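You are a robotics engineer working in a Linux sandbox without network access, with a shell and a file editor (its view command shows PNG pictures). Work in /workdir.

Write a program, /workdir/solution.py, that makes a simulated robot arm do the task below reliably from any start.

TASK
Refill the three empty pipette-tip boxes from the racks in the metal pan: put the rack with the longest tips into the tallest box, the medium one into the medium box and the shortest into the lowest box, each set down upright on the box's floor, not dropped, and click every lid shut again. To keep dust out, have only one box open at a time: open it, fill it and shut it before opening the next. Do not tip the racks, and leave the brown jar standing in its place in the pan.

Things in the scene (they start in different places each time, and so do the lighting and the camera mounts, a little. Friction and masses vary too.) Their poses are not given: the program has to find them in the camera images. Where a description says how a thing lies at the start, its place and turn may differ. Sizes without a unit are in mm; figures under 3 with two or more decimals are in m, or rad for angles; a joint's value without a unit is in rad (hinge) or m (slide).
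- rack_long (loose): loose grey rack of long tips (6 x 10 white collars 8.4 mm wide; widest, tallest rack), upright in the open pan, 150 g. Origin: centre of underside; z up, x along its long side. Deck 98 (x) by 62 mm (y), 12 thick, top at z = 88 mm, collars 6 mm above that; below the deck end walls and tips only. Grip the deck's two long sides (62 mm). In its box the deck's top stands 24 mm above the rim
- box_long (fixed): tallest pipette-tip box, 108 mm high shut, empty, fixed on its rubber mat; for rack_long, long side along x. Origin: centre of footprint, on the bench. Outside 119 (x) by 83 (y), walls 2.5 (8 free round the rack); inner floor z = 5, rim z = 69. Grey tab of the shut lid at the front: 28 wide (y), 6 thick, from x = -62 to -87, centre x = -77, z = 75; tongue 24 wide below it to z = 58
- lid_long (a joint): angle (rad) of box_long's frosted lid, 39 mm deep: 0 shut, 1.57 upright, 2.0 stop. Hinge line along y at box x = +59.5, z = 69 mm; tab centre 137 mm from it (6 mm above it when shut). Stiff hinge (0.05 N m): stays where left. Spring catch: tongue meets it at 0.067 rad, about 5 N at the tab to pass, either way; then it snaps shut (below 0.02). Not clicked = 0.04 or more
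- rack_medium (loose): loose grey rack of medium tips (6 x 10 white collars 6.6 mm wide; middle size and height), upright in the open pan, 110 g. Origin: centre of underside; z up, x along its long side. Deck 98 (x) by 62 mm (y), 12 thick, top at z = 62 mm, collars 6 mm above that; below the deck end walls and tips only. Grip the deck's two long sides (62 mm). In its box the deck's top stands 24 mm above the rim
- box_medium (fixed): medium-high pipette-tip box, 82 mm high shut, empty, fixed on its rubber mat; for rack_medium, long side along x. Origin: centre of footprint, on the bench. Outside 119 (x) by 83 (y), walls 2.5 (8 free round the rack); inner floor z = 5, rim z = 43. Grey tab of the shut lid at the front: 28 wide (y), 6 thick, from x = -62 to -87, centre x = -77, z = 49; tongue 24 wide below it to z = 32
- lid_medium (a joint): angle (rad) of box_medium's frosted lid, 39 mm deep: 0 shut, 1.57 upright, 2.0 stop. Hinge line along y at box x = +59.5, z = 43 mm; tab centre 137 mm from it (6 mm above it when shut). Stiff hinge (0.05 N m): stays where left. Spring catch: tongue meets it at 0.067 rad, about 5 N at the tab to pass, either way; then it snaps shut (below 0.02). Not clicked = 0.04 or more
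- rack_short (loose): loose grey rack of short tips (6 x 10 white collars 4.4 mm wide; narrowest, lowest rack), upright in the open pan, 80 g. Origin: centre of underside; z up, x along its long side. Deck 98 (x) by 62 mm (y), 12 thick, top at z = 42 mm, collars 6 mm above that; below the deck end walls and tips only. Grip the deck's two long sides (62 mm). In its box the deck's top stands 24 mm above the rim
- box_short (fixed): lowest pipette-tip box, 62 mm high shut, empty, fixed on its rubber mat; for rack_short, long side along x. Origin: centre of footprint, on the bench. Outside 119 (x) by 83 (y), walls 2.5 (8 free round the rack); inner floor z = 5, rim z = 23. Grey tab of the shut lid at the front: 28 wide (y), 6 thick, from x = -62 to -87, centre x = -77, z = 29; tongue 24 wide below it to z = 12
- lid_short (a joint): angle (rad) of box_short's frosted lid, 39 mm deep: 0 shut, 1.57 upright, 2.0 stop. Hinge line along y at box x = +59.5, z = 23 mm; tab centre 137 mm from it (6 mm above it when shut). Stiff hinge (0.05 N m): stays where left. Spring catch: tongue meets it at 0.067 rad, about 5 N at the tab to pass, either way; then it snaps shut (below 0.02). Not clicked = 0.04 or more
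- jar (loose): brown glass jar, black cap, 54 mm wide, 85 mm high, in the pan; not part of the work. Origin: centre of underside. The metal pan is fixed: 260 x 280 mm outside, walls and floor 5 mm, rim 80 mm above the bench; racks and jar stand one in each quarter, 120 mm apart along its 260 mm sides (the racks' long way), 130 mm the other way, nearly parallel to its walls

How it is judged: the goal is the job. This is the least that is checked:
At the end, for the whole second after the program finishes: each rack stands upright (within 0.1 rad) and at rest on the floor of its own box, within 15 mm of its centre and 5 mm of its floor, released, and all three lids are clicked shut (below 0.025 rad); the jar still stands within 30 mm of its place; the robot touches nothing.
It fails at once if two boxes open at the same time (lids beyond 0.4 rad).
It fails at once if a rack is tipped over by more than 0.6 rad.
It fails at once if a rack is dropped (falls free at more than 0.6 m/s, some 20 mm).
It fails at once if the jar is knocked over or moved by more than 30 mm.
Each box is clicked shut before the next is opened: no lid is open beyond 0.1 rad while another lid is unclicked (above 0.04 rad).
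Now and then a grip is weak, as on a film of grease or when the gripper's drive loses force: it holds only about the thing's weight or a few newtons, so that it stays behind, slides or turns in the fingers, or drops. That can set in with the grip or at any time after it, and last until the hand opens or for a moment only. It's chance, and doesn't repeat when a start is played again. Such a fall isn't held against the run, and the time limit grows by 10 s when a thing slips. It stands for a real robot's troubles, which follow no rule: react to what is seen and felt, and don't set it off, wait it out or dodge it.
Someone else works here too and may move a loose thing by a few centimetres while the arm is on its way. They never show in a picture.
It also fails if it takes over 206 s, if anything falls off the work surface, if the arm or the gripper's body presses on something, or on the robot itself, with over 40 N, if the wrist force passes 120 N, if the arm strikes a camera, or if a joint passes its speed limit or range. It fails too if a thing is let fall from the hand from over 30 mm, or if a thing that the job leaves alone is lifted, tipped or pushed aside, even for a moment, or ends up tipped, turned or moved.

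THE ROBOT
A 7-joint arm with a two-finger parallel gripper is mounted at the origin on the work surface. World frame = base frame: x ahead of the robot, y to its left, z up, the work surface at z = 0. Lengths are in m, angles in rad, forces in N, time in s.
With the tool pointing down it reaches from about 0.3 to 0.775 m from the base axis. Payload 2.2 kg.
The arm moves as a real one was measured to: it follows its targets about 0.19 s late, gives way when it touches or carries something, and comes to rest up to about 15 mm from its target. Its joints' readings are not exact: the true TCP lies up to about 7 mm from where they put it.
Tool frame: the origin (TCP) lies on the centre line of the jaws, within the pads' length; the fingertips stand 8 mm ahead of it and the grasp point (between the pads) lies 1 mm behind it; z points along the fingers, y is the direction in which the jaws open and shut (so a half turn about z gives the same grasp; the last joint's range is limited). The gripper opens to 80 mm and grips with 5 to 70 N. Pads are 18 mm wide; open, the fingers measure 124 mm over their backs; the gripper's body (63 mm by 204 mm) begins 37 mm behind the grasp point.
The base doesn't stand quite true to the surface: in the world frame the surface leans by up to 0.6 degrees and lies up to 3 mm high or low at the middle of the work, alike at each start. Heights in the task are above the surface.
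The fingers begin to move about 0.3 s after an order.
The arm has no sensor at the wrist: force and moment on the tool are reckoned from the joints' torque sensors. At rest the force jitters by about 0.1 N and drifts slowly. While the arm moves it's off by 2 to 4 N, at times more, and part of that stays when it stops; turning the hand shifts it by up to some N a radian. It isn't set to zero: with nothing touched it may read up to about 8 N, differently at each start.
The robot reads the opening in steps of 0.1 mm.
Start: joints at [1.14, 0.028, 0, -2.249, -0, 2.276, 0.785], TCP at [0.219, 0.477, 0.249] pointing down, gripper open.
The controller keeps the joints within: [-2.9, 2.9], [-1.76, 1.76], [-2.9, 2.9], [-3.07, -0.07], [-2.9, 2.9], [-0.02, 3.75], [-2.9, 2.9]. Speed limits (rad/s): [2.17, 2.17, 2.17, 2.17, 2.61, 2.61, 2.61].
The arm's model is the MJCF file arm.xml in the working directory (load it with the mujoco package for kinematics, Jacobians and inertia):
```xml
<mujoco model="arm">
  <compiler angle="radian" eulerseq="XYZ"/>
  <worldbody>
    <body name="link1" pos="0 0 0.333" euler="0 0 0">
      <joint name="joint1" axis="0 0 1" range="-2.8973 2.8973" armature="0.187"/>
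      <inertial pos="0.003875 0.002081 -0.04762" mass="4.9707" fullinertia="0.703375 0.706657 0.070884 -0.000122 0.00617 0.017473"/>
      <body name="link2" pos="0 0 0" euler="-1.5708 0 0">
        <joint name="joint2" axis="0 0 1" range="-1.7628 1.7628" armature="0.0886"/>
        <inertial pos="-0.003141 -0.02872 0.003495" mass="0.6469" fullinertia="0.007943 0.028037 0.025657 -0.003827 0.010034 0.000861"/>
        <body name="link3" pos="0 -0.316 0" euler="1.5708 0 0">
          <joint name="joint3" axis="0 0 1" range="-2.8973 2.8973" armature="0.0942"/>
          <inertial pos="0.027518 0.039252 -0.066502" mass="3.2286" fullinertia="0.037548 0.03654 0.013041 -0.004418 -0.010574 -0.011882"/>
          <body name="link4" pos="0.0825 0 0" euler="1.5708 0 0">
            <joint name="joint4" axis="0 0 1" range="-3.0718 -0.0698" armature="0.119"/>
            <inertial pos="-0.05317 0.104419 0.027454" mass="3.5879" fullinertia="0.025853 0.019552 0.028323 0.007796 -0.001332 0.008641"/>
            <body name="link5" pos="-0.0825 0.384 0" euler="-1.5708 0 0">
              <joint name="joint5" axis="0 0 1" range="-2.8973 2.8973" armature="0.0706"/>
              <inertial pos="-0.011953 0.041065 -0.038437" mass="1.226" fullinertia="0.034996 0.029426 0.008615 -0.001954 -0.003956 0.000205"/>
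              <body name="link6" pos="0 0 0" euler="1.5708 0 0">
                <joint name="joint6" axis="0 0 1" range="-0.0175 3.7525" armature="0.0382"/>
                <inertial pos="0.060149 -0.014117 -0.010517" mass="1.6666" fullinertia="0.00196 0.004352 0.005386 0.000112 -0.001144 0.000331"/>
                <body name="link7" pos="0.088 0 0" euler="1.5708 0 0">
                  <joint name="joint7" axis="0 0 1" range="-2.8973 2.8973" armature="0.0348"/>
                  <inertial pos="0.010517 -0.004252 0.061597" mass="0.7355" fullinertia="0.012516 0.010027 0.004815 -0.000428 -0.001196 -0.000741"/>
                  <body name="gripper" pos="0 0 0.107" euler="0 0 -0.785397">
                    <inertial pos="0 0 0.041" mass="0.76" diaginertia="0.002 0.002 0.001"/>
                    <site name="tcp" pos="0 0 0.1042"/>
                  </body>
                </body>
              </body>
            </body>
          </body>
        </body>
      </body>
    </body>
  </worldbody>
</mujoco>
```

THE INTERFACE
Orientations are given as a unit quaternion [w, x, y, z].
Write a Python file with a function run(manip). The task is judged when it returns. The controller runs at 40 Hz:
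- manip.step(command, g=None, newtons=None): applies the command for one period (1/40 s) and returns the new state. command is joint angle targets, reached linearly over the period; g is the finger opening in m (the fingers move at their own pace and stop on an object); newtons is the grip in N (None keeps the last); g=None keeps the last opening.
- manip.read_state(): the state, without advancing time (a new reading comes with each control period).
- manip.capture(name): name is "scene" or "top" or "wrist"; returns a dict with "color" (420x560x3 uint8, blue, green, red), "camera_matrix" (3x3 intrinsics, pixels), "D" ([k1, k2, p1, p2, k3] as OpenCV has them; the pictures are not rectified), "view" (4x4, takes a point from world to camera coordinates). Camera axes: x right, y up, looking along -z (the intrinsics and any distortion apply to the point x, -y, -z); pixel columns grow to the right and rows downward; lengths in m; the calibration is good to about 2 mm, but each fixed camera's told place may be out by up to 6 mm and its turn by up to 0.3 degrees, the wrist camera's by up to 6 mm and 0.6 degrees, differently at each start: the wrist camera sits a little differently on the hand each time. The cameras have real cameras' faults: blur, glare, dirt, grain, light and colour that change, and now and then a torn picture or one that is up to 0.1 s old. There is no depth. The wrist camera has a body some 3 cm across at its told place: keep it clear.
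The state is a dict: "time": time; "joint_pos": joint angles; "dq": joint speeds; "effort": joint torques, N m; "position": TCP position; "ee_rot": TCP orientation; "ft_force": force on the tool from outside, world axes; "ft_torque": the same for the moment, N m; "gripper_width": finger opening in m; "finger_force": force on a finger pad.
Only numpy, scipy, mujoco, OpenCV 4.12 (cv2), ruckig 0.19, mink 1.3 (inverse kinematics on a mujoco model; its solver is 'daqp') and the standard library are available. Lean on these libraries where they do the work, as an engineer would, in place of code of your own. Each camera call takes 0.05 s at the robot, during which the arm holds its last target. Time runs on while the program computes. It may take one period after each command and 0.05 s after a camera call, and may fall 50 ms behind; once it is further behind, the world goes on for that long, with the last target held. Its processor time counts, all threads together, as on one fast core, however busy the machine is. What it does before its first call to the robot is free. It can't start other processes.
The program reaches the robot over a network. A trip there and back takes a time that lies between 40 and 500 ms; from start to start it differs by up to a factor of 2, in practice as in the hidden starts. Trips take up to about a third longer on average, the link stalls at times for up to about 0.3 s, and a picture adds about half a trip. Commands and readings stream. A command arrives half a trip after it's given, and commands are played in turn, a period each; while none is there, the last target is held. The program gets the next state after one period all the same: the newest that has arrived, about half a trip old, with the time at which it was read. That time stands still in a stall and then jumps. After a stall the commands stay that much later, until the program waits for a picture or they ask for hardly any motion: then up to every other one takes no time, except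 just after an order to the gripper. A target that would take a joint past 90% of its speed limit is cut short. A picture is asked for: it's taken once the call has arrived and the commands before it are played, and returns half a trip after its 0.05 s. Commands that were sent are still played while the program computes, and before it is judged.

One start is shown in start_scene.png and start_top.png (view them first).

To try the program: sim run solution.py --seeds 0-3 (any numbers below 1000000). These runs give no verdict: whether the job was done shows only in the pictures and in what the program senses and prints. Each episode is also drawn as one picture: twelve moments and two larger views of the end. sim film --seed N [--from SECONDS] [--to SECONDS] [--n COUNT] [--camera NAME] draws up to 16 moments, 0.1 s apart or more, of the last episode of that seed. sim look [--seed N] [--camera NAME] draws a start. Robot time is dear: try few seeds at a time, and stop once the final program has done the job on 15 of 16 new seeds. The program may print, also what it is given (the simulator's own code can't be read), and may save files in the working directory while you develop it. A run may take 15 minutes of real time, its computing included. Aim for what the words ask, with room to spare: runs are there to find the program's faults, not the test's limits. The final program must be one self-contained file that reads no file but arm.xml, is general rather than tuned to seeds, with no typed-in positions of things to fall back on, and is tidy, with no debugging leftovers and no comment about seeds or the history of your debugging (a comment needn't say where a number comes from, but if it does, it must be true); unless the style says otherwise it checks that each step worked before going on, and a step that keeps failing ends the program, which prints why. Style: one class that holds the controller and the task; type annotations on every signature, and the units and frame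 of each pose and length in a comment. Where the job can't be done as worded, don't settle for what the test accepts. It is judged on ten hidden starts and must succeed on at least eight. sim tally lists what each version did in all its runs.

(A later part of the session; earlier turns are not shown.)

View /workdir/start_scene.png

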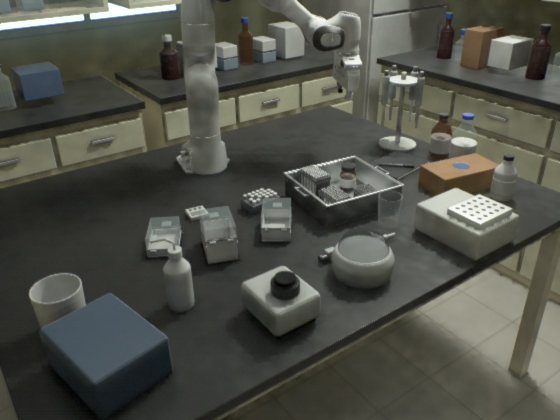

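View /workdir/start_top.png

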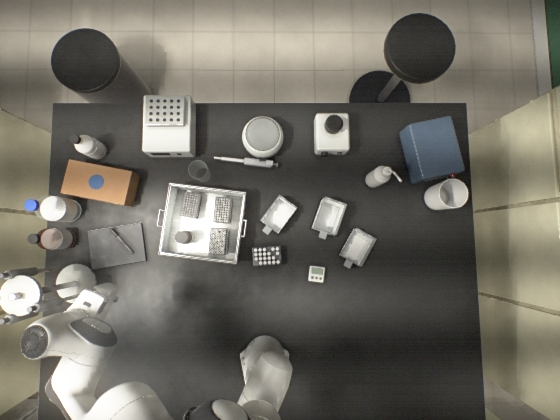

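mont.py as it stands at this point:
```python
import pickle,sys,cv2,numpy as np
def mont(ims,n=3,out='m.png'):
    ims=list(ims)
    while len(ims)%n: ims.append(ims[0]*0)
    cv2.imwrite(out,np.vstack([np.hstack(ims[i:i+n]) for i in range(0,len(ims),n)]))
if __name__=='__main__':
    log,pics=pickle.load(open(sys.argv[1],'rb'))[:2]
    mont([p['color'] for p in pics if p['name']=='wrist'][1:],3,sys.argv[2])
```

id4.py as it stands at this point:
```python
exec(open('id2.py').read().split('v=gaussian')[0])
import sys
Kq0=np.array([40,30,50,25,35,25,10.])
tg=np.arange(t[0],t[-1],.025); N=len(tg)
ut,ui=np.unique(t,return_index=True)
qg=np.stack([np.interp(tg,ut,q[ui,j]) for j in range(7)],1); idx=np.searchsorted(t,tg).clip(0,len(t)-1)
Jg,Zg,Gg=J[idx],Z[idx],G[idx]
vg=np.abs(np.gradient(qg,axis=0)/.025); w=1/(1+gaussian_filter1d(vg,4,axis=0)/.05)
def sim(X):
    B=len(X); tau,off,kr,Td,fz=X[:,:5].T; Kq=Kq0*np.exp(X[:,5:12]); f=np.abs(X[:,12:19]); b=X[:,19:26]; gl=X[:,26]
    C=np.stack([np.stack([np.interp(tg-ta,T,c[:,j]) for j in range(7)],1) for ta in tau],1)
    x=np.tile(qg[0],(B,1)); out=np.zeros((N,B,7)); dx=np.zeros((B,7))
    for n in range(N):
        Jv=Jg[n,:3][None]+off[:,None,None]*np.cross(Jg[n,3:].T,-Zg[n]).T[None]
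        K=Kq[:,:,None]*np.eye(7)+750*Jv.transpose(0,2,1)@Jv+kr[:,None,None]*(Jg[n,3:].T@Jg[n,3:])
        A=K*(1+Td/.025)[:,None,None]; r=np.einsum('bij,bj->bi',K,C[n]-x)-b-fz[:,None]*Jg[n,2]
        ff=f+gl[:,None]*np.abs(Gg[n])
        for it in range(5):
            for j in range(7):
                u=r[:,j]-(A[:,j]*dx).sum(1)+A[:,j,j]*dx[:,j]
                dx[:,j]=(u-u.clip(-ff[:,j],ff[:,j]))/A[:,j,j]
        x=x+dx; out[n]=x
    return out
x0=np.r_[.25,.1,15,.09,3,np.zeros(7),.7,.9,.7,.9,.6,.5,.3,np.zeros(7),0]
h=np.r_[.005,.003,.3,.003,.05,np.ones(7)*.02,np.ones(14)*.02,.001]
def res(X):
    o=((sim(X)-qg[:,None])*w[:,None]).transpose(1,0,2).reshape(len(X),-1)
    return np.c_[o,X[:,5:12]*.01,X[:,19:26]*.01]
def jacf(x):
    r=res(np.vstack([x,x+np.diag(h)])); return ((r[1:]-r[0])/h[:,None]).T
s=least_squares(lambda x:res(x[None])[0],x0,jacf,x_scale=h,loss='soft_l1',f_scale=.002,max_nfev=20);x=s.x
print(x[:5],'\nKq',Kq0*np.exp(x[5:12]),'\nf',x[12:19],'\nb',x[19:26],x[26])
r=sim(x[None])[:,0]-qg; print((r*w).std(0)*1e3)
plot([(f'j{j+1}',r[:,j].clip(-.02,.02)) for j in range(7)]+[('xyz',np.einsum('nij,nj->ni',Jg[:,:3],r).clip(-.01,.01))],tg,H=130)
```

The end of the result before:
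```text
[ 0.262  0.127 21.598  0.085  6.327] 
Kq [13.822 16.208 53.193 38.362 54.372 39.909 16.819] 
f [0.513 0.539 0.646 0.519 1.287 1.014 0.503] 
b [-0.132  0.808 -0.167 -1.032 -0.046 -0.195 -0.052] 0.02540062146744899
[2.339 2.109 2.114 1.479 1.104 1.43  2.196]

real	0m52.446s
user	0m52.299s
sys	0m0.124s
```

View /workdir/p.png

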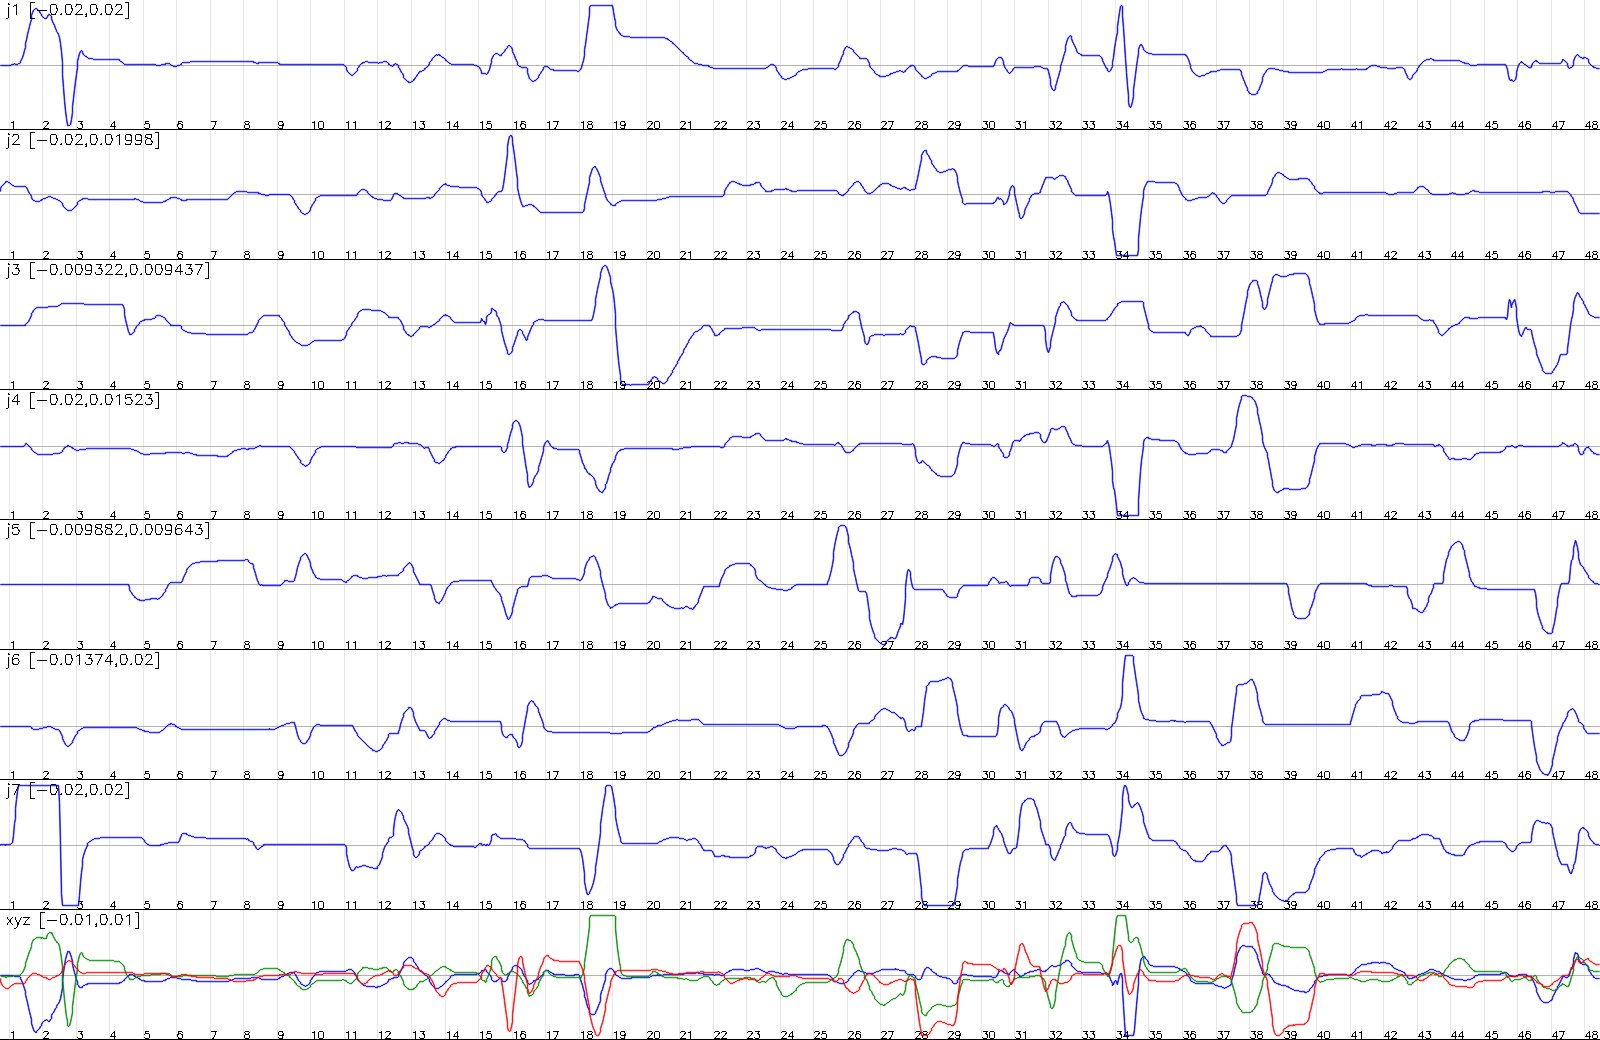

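```bash
cd /workdir; sed -e 's/750\*Jv/400*Jv/; s/X\[:,5:12\]\*.01/X[:,5:12]*.3/; s/range(5)/range(12)/; s/x0=np.r_\[.25,.1,15,.09,3,np.zeros(7),.7,.9,.7,.9,.6,.5,.3,np.zeros(7),0\]/x0=np.r_[.26,.11,15,.085,3,np.zeros(7),.4,.4,.4,.4,.8,.6,.3,np.zeros(7),0.012]/' id4.py > id5.py; time OMP_NUM_THREADS=1 python id5.py
```

```text
[ 0.265  0.122 13.192  0.081  3.66 ] 
Kq [18.738 21.247 35.553 24.43  34.935 25.49  10.05 ] 
f [0.428 0.352 0.511 0.312 0.821 0.64  0.306] 
b [-0.089  0.419 -0.107 -0.648 -0.028 -0.12  -0.034] 0.01701380395145498
[2.447 2.165 2.169 1.499 1.095 1.492 2.278]

real	1m19.492s
user	1m19.058s
sys	0m0.188s
```

```bash
cd /workdir; mkdir -p looks; time (for s in $(seq 0 47); do for c in top wrist; do f=$(sim look --seed $s --camera $c | awk '{print $2}'); mv $f looks/${c}_$s.png; done; done); python -c "
import cv2,numpy as np
from mont import mont
mont([cv2.putText(cv2.resize(cv2.imread(f'looks/top_{i}.png')[130:310,140:420],None,fx=1.6,fy=1.6,interpolation=cv2.INTER_CUBIC),str(i),(5,20),0,.7,(0,255,255),2) for i in range(24)],4,'m.png')
mont([cv2.resize(cv2.imread(f'looks/wrist_{i}.png')[310:,80:],None,fx=1.3,fy=1.3,interpolation=cv2.INTER_CUBIC) for i in range(24)],3,'m2.png')
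"
```

View /workdir/m.png

View /workdir/m2.png

```text

real	6m37.854s
user	0m4.871s
sys	0m1.743s
```

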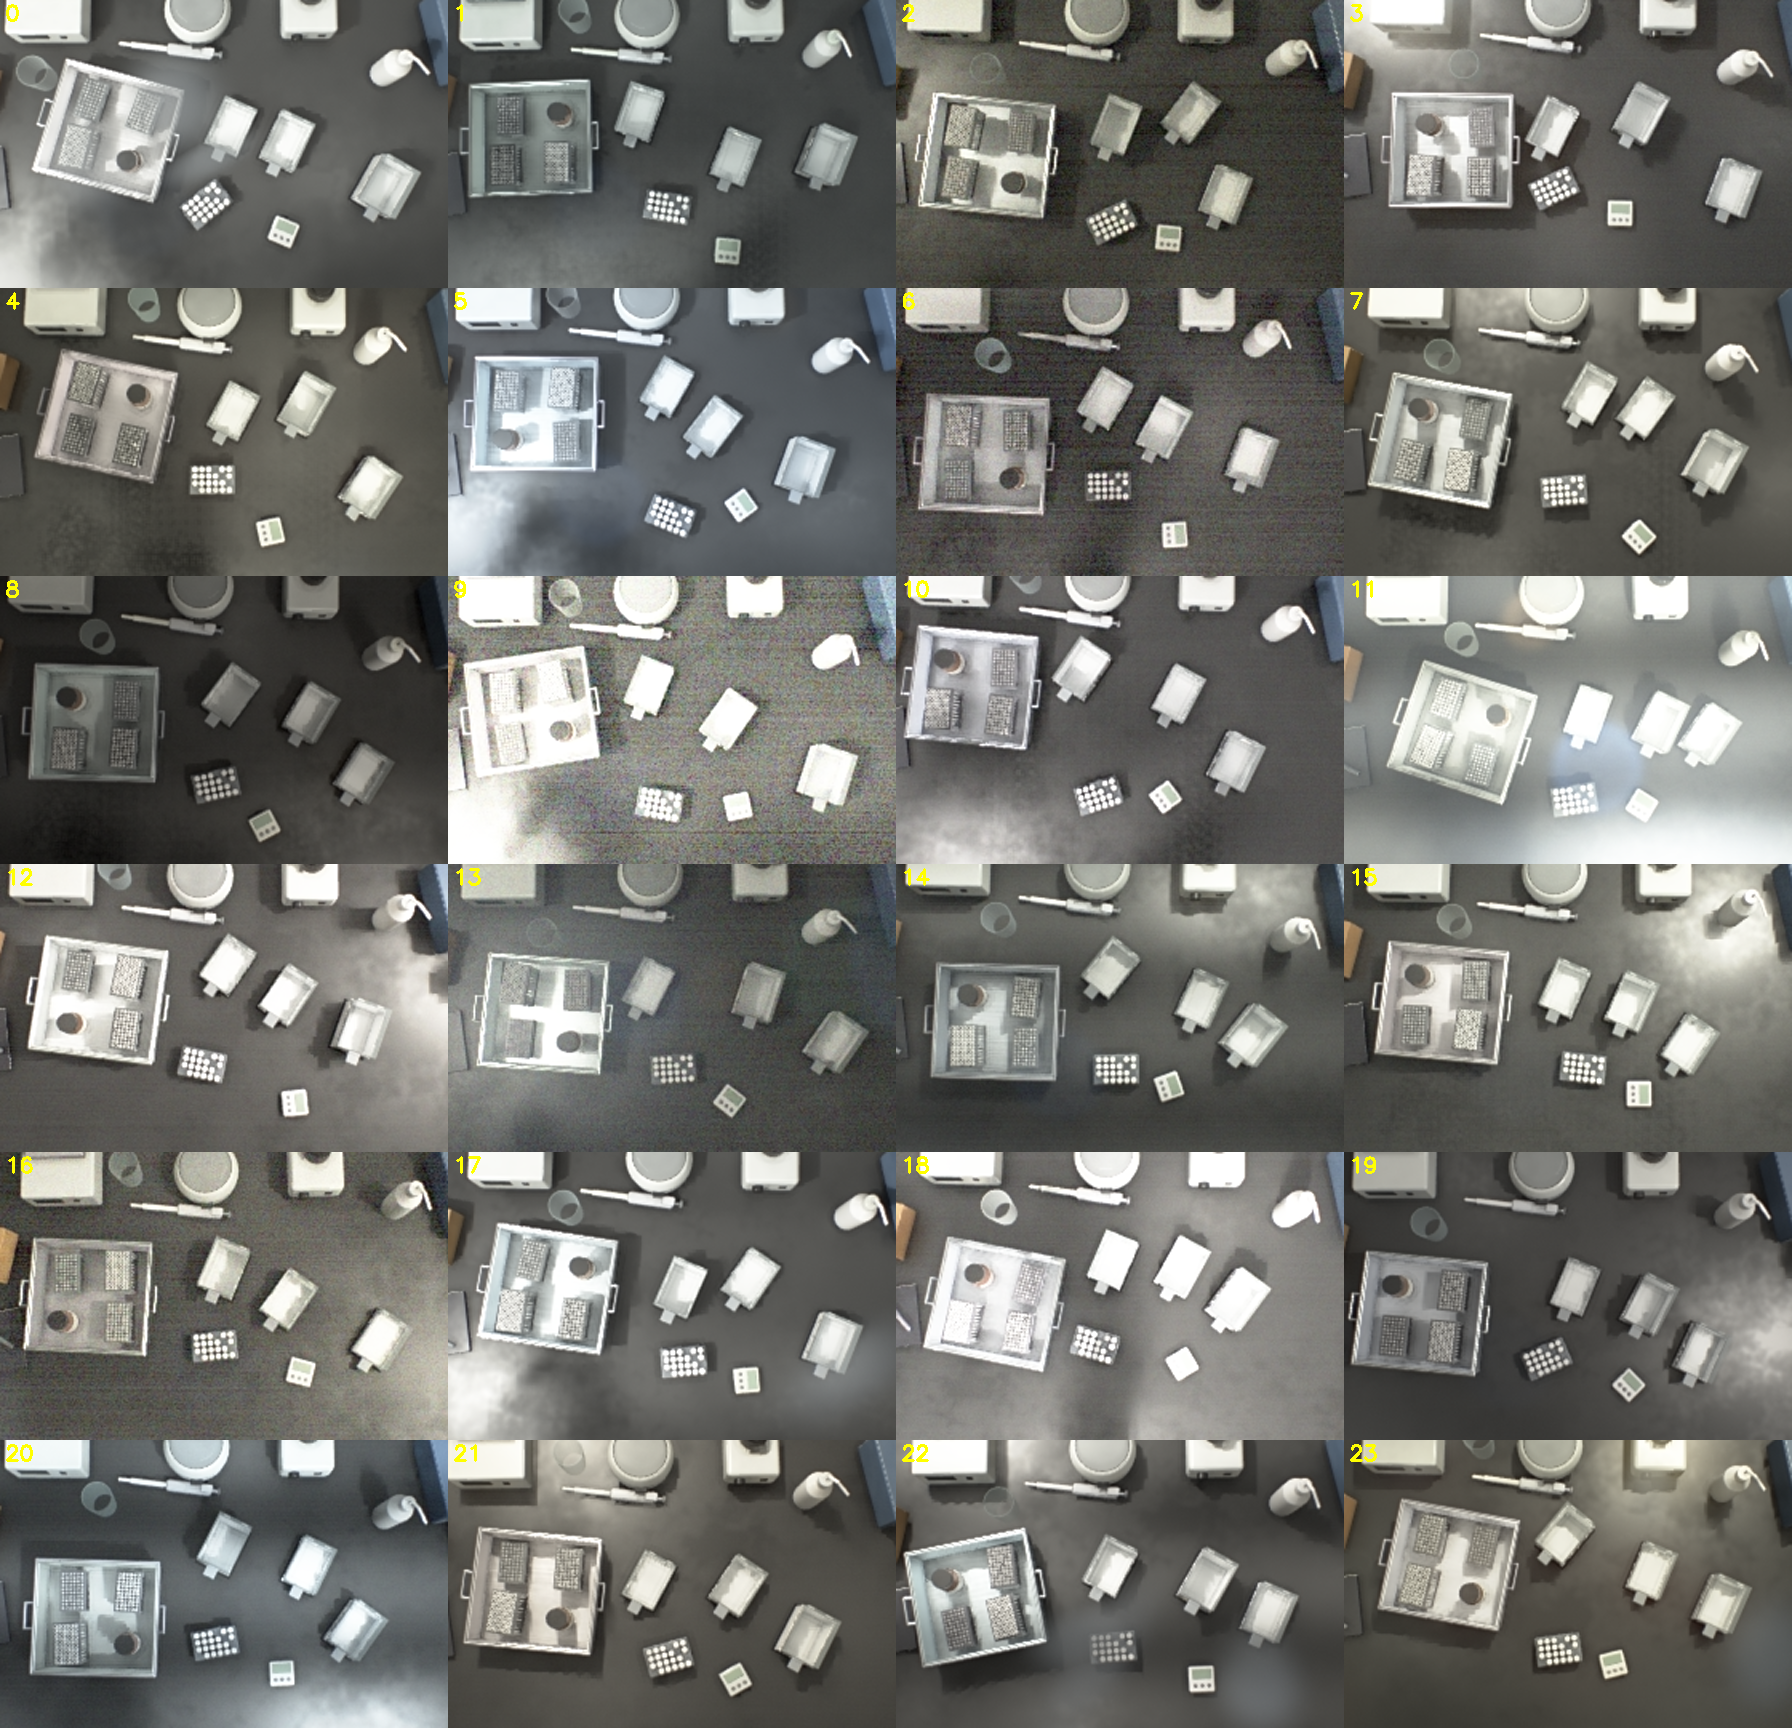

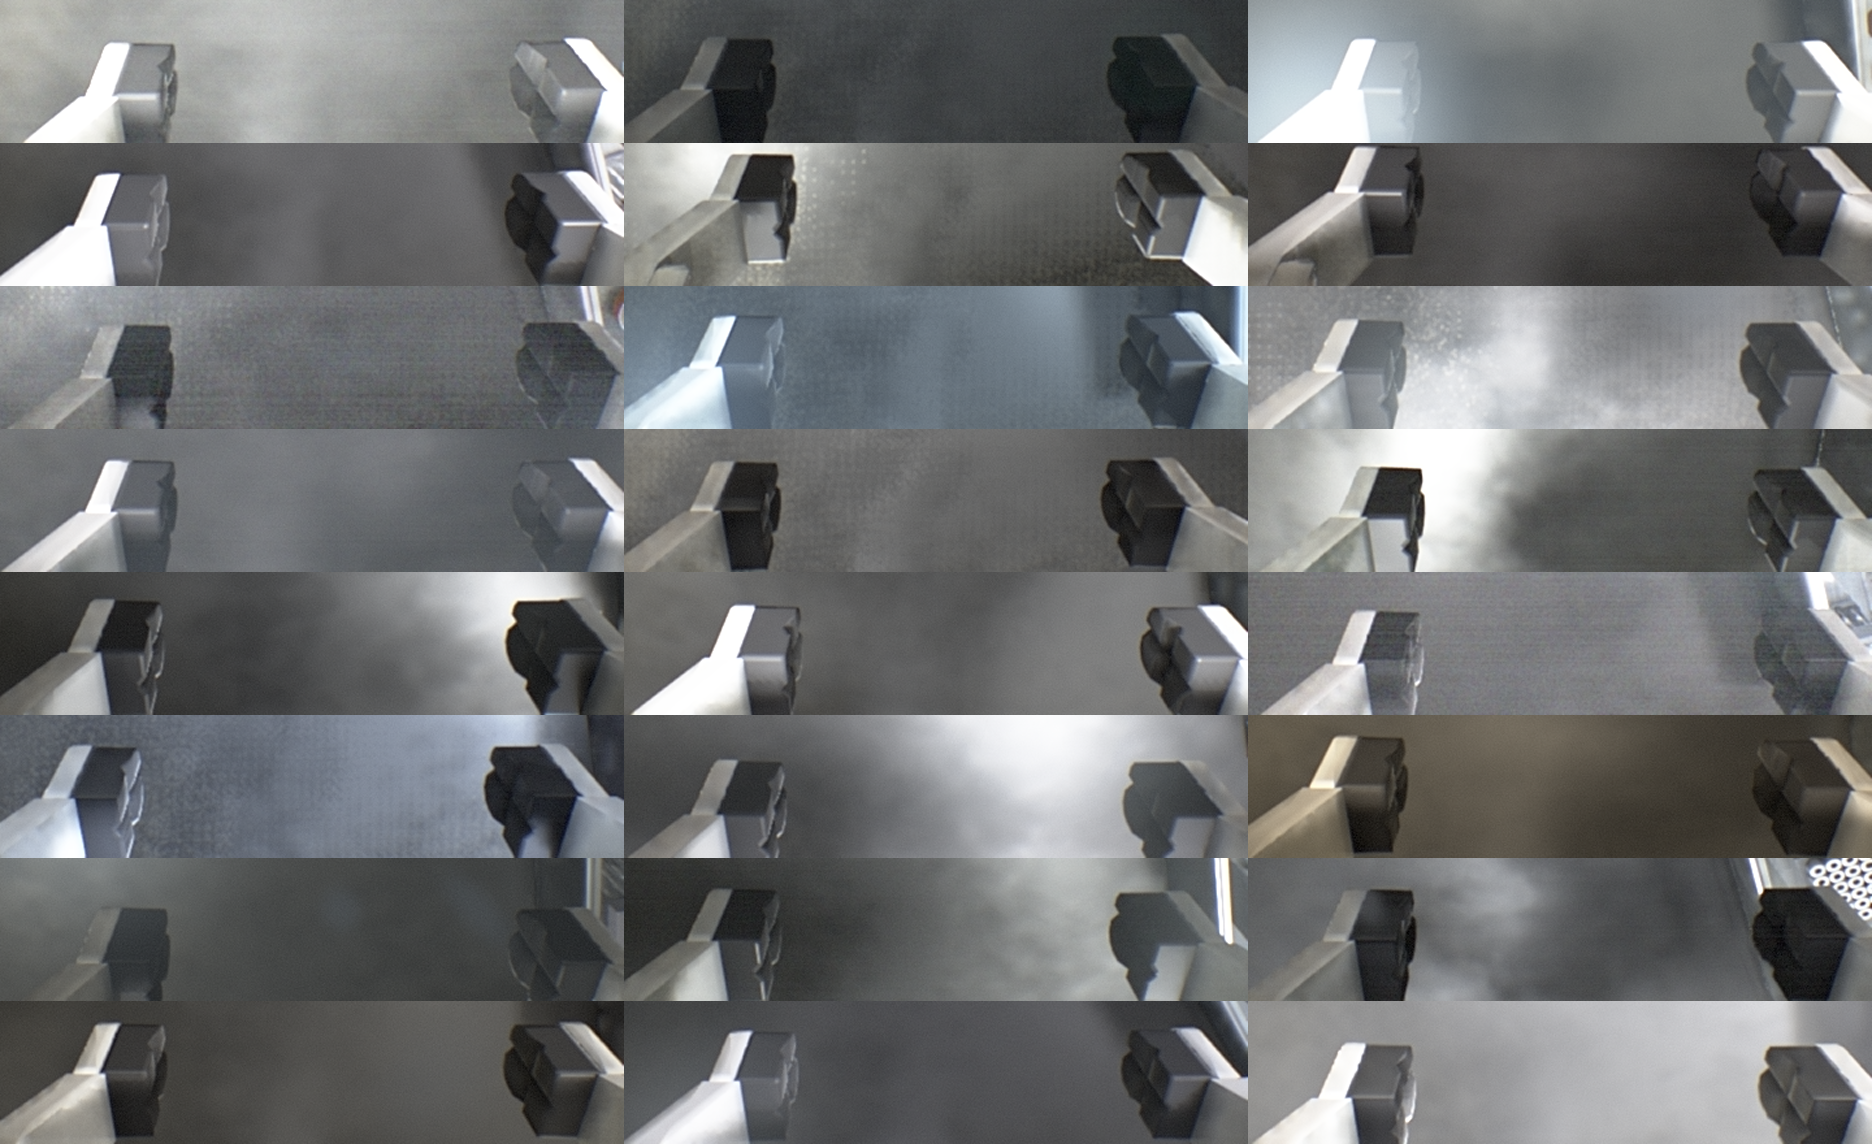

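```bash
cd /workdir; cat > vis.py <<'E'
import itertools
from collections import namedtuple

import cv2
import numpy as np
from scipy.optimize import least_squares
from scipy.spatial.transform import Rotation

Array = np.ndarray

Kind = namedtuple("Kind", "name rim deck collar mass")
KINDS = (Kind("long", 0.069, 0.088, 0.0084, 0.150),
         Kind("medium", 0.043, 0.062, 0.0066, 0.110),
         Kind("short", 0.023, 0.042, 0.0044, 0.080))
BOX_HALF = (0.0595, 0.0415)
LID_DEPTH = 0.039
PAN_HALF = (0.130, 0.140)
PAN_RIM = 0.080
Shot = namedtuple("Shot", "grey matrix distortion camera")


def pose(xyz, yaw=0.0):
    out = np.eye(4)
    c, s = np.cos(yaw), np.sin(yaw)
    out[:2, :2] = (c, -s), (s, c)
    out[:3, 3] = xyz
    return out


def nudge(v):
    out = np.eye(4)
    out[:3, :3] = cv2.Rodrigues(np.array(v[3:], float))[0]
    out[:3, 3] = v[:3]
    return out


def apply(T, p):
    return np.asarray(p) @ T[:3, :3].T + T[:3, 3]


def yaw_of(T):
    return float(np.arctan2(T[1, 0], T[0, 0]))


def grid(*axes):
    return np.stack(np.meshgrid(*axes, indexing="ij"), -1).reshape(-1, len(axes))


def span(half, step):
    n = int(round(half / step))
    return np.arange(-n, n + 1) * step


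def make_shot(c):
    grey = cv2.cvtColor(c["color"], cv2.COLOR_BGR2GRAY).astype(np.float32)
    return Shot(grey, np.array(c["camera_matrix"]), np.array(c["D"]), np.linalg.inv(c["view"]))


def project(shot, points):
    p = (points - shot.camera[:3, 3]) @ shot.camera[:3, :3]
    xy = p[..., :2] * (1, -1) / np.maximum(-p[..., 2:], 1e-3)
    r2 = (xy * xy).sum(-1, keepdims=True)
    k1, k2 = shot.distortion[:2]
    return xy * (1 + r2 * (k1 + k2 * r2)) * np.diag(shot.matrix)[:2] + shot.matrix[:2, 2]


def sample(image, px):
    flat = px.reshape(-1, px.shape[-2], 2).astype(np.float32)
    return cv2.remap(image, flat, None, cv2.INTER_LINEAR).reshape(px.shape[:-1] + image.shape[2:])


def gradient(shot, blur):
    smooth = cv2.GaussianBlur(shot.grey, (0, 0), blur)
    g = np.dstack([cv2.Sobel(smooth, cv2.CV_32F, *d, scale=0.125) for d in ((1, 0), (0, 1))])
    size = np.linalg.norm(g, axis=2, keepdims=True)
    return g, size, float(np.median(size[::4, ::4]))


def edge_field(shot, blur):
    g, size, noise = gradient(shot, blur)
    return g / (size + 2 * noise + 0.5)


def chain(corners, step, closed=True):
    corners = np.asarray(corners, float)
    out = []
    for a, b in list(zip(corners, np.roll(corners, -1, 0)))[:None if closed else -1]:
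        length = np.linalg.norm(b - a)
        n = max(1, int(round(length / step)))
        p = a + (b - a) * ((np.arange(n) + 0.5) / n)[:, None]
        out.append(np.stack([p, p + (b - a) / length * 1e-3], 1))
    return np.concatenate(out)


def edge_pixels(shot, edges):
    px = project(shot, edges)
    t = px[:, 1] - px[:, 0]
    return px[:, 0], t[:, ::-1] * (1, -1) / np.linalg.norm(t, axis=1, keepdims=True)


def box_edges(shot, T, kind, step):
    corners = grid((-BOX_HALF[0], BOX_HALF[0]), (-BOX_HALF[1], BOX_HALF[1]), (0.002, kind.rim + LID_DEPTH))
    hull = cv2.convexHull(project(shot, apply(T, corners)).astype(np.float32), clockwise=True, returnPoints=False)
    z = kind.rim + 0.009
    tab = [(-0.062, 0.014, z), (-0.087, 0.014, z), (-0.087, -0.014, z), (-0.062, -0.014, z)]
    return np.concatenate([chain(corners[hull[:, 0]], step), chain(tab, step * 0.7, False)])


def search(shot, field, model, poses, shifts):
    best = (-1.0, poses[0])
    for T in poses:
        edges = apply(T, model(T))
        normal = edge_pixels(shot, edges)[1].astype(np.float32)
        g = sample(field, project(shot, edges[:, 0] + shifts[:, None]))
        score = np.maximum((g * normal).sum(-1), 0) ** 2
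        score = score.mean(1)
        i = score.argmax()
        if score[i] > best[0]:
            best = (float(score[i]), pose(shifts[i]) @ T)
    return best


def survey_pan(shot):
    field = edge_field(shot, 1.5)
    rim = chain(np.c_[np.array([(1, 1), (-1, 1), (-1, -1), (1, -1)]) * PAN_HALF, [PAN_RIM] * 4], 0.03)
    spots = grid(np.arange(0, 0.8, 0.012), span(0.7, 0.012), [0.0])
    r = np.hypot(*spots.T[:2])
    spots = spots[(r > 0.35) & (r < 0.72)]
    _, T = search(shot, field, lambda _: rim, [pose((0, 0, 0), a) for a in span(0.75, 0.075)], spots)
    rim = chain(np.c_[np.array([(1, 1), (-1, 1), (-1, -1), (1, -1)]) * PAN_HALF, [PAN_RIM] * 4], 0.01)
    return search(shot, edge_field(shot, 1.0), lambda _: rim, [T @ pose((0, 0, 0), a) for a in span(0.08, 0.02)],
                  grid(span(0.014, 0.002), span(0.014, 0.002), [0.0]))


def survey_boxes(shot, pan):
    field = edge_field(shot, 1.0)
    xs, ys = np.arange(-0.1, 0.9, 0.005), span(0.9, 0.005)
    spots = grid(xs, ys, [0.04]).reshape(len(xs), len(ys), 3)
    flat = np.log(sample(shot.grey, project(shot, spots)) + 20)
    blob = cv2.GaussianBlur(flat, (0, 0), 5) - cv2.GaussianBlur(flat, (0, 0), 12)
    r = np.hypot(spots[..., 0], spots[..., 1])
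    outside = (np.abs(apply(np.linalg.inv(pan), spots)[..., :2]) > np.add(PAN_HALF, 0.03)).any(-1)
    peak = (blob == cv2.dilate(blob, np.ones((11, 11)))) & (r > 0.33) & (r < 0.72) & outside & (spots[..., 0] > 0.1)
    found = []
    shifts = grid(span(0.024, 0.004), span(0.024, 0.004), [0.0])
    for x, y, _ in spots[peak][np.argsort(-blob[peak])][:12]:
        poses = [pose((x, y, 0), np.arctan2(y, x) + a) for a in span(1.2, 0.15)]
        _, T = search(shot, field, lambda T: box_edges(shot, T, KINDS[1], 0.015), poses, shifts)
        poses = [T @ pose((0, 0, 0), a) for a in span(0.1, 0.05)]
        fits = [search(shot, field, lambda T: box_edges(shot, T, k, 0.008), poses, shifts / 2) for k in KINDS]
        found.append(fits)
    return sorted(found, key=lambda f: -max(s for s, _ in f))
E
cat > t_top.py <<'E'
from vis import *
import pickle,glob,time
from mont import mont
np.set_printoptions(precision=3,suppress=True,linewidth=160)
cs=[pickle.load(open(f,'rb'))[1][0] for f in sorted(glob.glob('data/e*pkl'))]
c=dict(cs[0]); c['view']=np.mean([x['view'] for x in cs],0)
ims=[];res=[]
for s in range(48):
    c['color']=cv2.imread(f'looks/top_{s}.png'); sh=make_shot(c); t=time.process_time()
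    sp,pan=survey_pan(sh); t1=time.process_time(); f=survey_boxes(sh,pan); t2=time.process_time()
    S=np.array([[x[0] for x in ff] for ff in f])
    print(s,round(sp,2),pan[:2,3],round(yaw_of(pan),2),S.max(1)[:5],S.argmax(1)[:3],round(t1-t,2),round(t2-t1,2))
    im=cv2.resize(c['color'],None,fx=2,fy=2)
    for i,ff in enumerate(f[:3]):
        k=S[i].argmax()
        for p in project(sh,apply(ff[k][1],box_edges(sh,ff[k][1],KINDS[k],.008)[:,0])): cv2.circle(im,(int(p[0]*2+1),int(p[1]*2+1)),1,[(0,0,255),(0,255,0),(255,100,0)][k],-1)
    for p in project(sh,apply(pan,grid((-.13,.13),(-.14,.14),[.08]))): cv2.circle(im,(int(p[0]*2+1),int(p[1]*2+1)),3,(0,255,255),-1)
    ims.append(im[320:570,290:810]); res.append((pan,f[:3]))
mont(ims[:24],4,'m.png');mont(ims[24:],4,'m2.png'); pickle.dump(res,open('data/top.pk','wb'))
E
OMP_NUM_THREADS=1 python t_top.py
```

View /workdir/m.png

```text
0 0.52 [0.552 0.208] -0.28 [0.778 0.76  0.726 0.361 0.333] [2 0 2] 0.86 1.24
1 0.73 [0.526 0.274] 0.03 [0.79  0.769 0.719 0.399 0.243] [2 2 0] 0.91 1.02
2 0.5 [0.488 0.248] -0.11 [0.726 0.709 0.694 0.333 0.239] [2 1 2] 0.91 0.86
3 0.74 [0.498 0.216] 0.0 [0.795 0.788 0.761 0.379 0.357] [2 2 2] 0.61 0.8
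4 0.83 [0.552 0.218] -0.22 [0.765 0.761 0.758 0.308 0.268] [2 1 2] 0.64 1.02
5 0.59 [0.556 0.262] -0.04 [0.789 0.785 0.774 0.343 0.285] [2 2 0] 0.86 1.18
6 0.67 [0.46  0.256] -0.05 [0.729 0.698 0.671 0.224 0.185] [2 1 2] 0.86 1.17
7 0.68 [0.494 0.24 ] -0.2 [0.788 0.771 0.766 0.397 0.319] [2 0 2] 0.84 1.19
8 0.62 [0.504 0.244] -0.04 [0.747 0.74  0.687 0.334 0.302] [2 2 2] 0.88 1.13
9 0.59 [0.534 0.272] 0.15 [0.698 0.691 0.684 0.295 0.231] [2 2 0] 0.85 1.18
10 0.73 [0.59  0.288] -0.12 [0.77  0.77  0.765 0.26  0.183] [2 2 2] 0.85 1.19
11 0.76 [0.486 0.188] -0.32 [0.674 0.662 0.657 0.338 0.22 ] [1 2 2] 0.59 0.56
12 0.63 [0.532 0.234] -0.15 [0.787 0.761 0.651 0.386 0.301] [2 2 2] 0.6 1.21
13 0.66 [0.5   0.242] -0.07 [0.66  0.654 0.637 0.379 0.349] [1 2 2] 0.86 1.19
14 0.57 [0.482 0.23 ] -0.03 [0.744 0.72  0.709 0.384 0.38 ] [2 2 1] 0.87 0.73
15 0.8 [0.526 0.236] -0.09 [0.793 0.775 0.727 0.409 0.314] [2 2 2] 0.88 0.99
16 0.77 [0.512 0.258] -0.05 [0.721 0.701 0.551 0.348 0.34 ] [2 1 2] 0.88 1.24
17 0.62 [0.528 0.232] -0.15 [0.777 0.771 0.725 0.444 0.389] [2 1 1] 0.89 1.03
18 0.84 [0.494 0.236] -0.19 [0.803 0.776 0.769 0.274 0.257] [2 2 1] 0.88 1.09
19 0.75 [0.474 0.286] -0.09 [0.794 0.736 0.483 0.377 0.371] [2 2 2] 0.61 0.75
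20 0.54 [0.434 0.246] -0.04 [0.697 0.696 0.633 0.297 0.246] [2 2 2] 0.66 0.94
21 0.52 [0.492 0.268] -0.09 [0.804 0.798 0.798 0.422 0.397] [2 0 2] 0.9 1.18
22 0.55 [0.476 0.28 ] 0.19 [0.749 0.729 0.716 0.342 0.298] [2 1 2] 0.87 1.11
23 0.86 [0.558 0.22 ] -0.18 [0.79  0.767 0.745 0.452 0.317] [2 2 2] 0.88 1.18
24 0.71 [0.438 0.268] 0.12 [0.777 0.771 0.766 0.475 0.408] [0 2 2] 0.88 1.25
25 0.78 [0.478 0.204] -0.02 [0.73  0.726 0.71  0.372 0.342] [2 2 2] 0.94 1.26
26 0.8 [0.56  0.252] 0.0 [0.806 0.775 0.747 0.368 0.15 ] [2 2 1] 0.84 1.12
27 0.73 [0.578 0.178] -0.2 [0.811 0.799 0.788 0.413 0.36 ] [2 2 2] 0.73 1.07
28 0.83 [0.492 0.234] -0.22 [0.781 0.78  0.725 0.426 0.41 ] [2 2 2] 1.06 1.38
29 0.63 [0.5   0.238] -0.13 [0.804 0.766 0.765 0.365 0.361] [2 2 0] 0.95 1.37
30 0.52 [0.446 0.258] -0.02 [0.804 0.751 0.691 0.402 0.314] [0 2 2] 0.99 1.45
31 0.6 [0.454 0.246] 0.04 [0.715 0.708 0.682 0.356 0.247] [2 1 2] 1.08 1.26
32 0.59 [0.526 0.242] -0.11 [0.723 0.719 0.701 0.406 0.318] [2 1 1] 0.69 1.06
33 0.58 [0.548 0.25 ] -0.15 [0.773 0.745 0.739 0.381 0.304] [2 2 1] 0.81 1.14
34 0.86 [0.474 0.236] -0.09 [0.81  0.796 0.739 0.435 0.397] [2 2 2] 0.94 0.94
35 0.68 [0.462 0.272] 0.2 [0.769 0.753 0.746 0.441 0.241] [1 2 2] 0.7 1.22
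36 0.52 [0.432 0.24 ] -0.15 [0.804 0.799 0.782 0.426 0.306] [2 2 2] 0.9 1.22
37 0.58 [0.472 0.214] 0.09 [0.794 0.776 0.773 0.411 0.339] [2 0 2] 0.86 1.22
38 0.71 [0.478 0.2  ] 0.04 [0.809 0.766 0.748 0.451 0.315] [2 2 2] 0.86 1.16
39 0.8 [0.504 0.214] -0.03 [0.72  0.678 0.661 0.426 0.405] [2 2 2] 0.85 1.19
40 0.82 [0.478 0.206] -0.24 [0.794 0.793 0.792 0.456 0.45 ] [2 1 2] 0.86 0.85
41 0.67 [0.482 0.248] 0.15 [0.81  0.804 0.794 0.42  0.354] [2 2 1] 0.58 0.77
42 0.51 [0.558 0.316] 0.03 [0.784 0.769 0.725 0.422 0.411] [2 2 1] 0.74 0.89
43 0.63 [0.51  0.256] 0.15 [0.759 0.74  0.719 0.341 0.235] [2 1 2] 0.71 0.62
44 0.66 [0.434 0.272] 0.16 [0.787 0.785 0.754 0.385 0.303] [2 2 1] 0.6 0.75
45 0.67 [0.544 0.228] -0.04 [0.756 0.748 0.721 0.418 0.228] [1 1 1] 0.6 0.63
46 0.82 [0.484 0.238] 0.0 [0.782 0.78  0.727 0.276 0.252] [2 2 1] 0.6 0.68
47 0.57 [0.49  0.228] -0.07 [0.762 0.753 0.736 0.373 0.315] [2 2 0] 0.69 1.15
```

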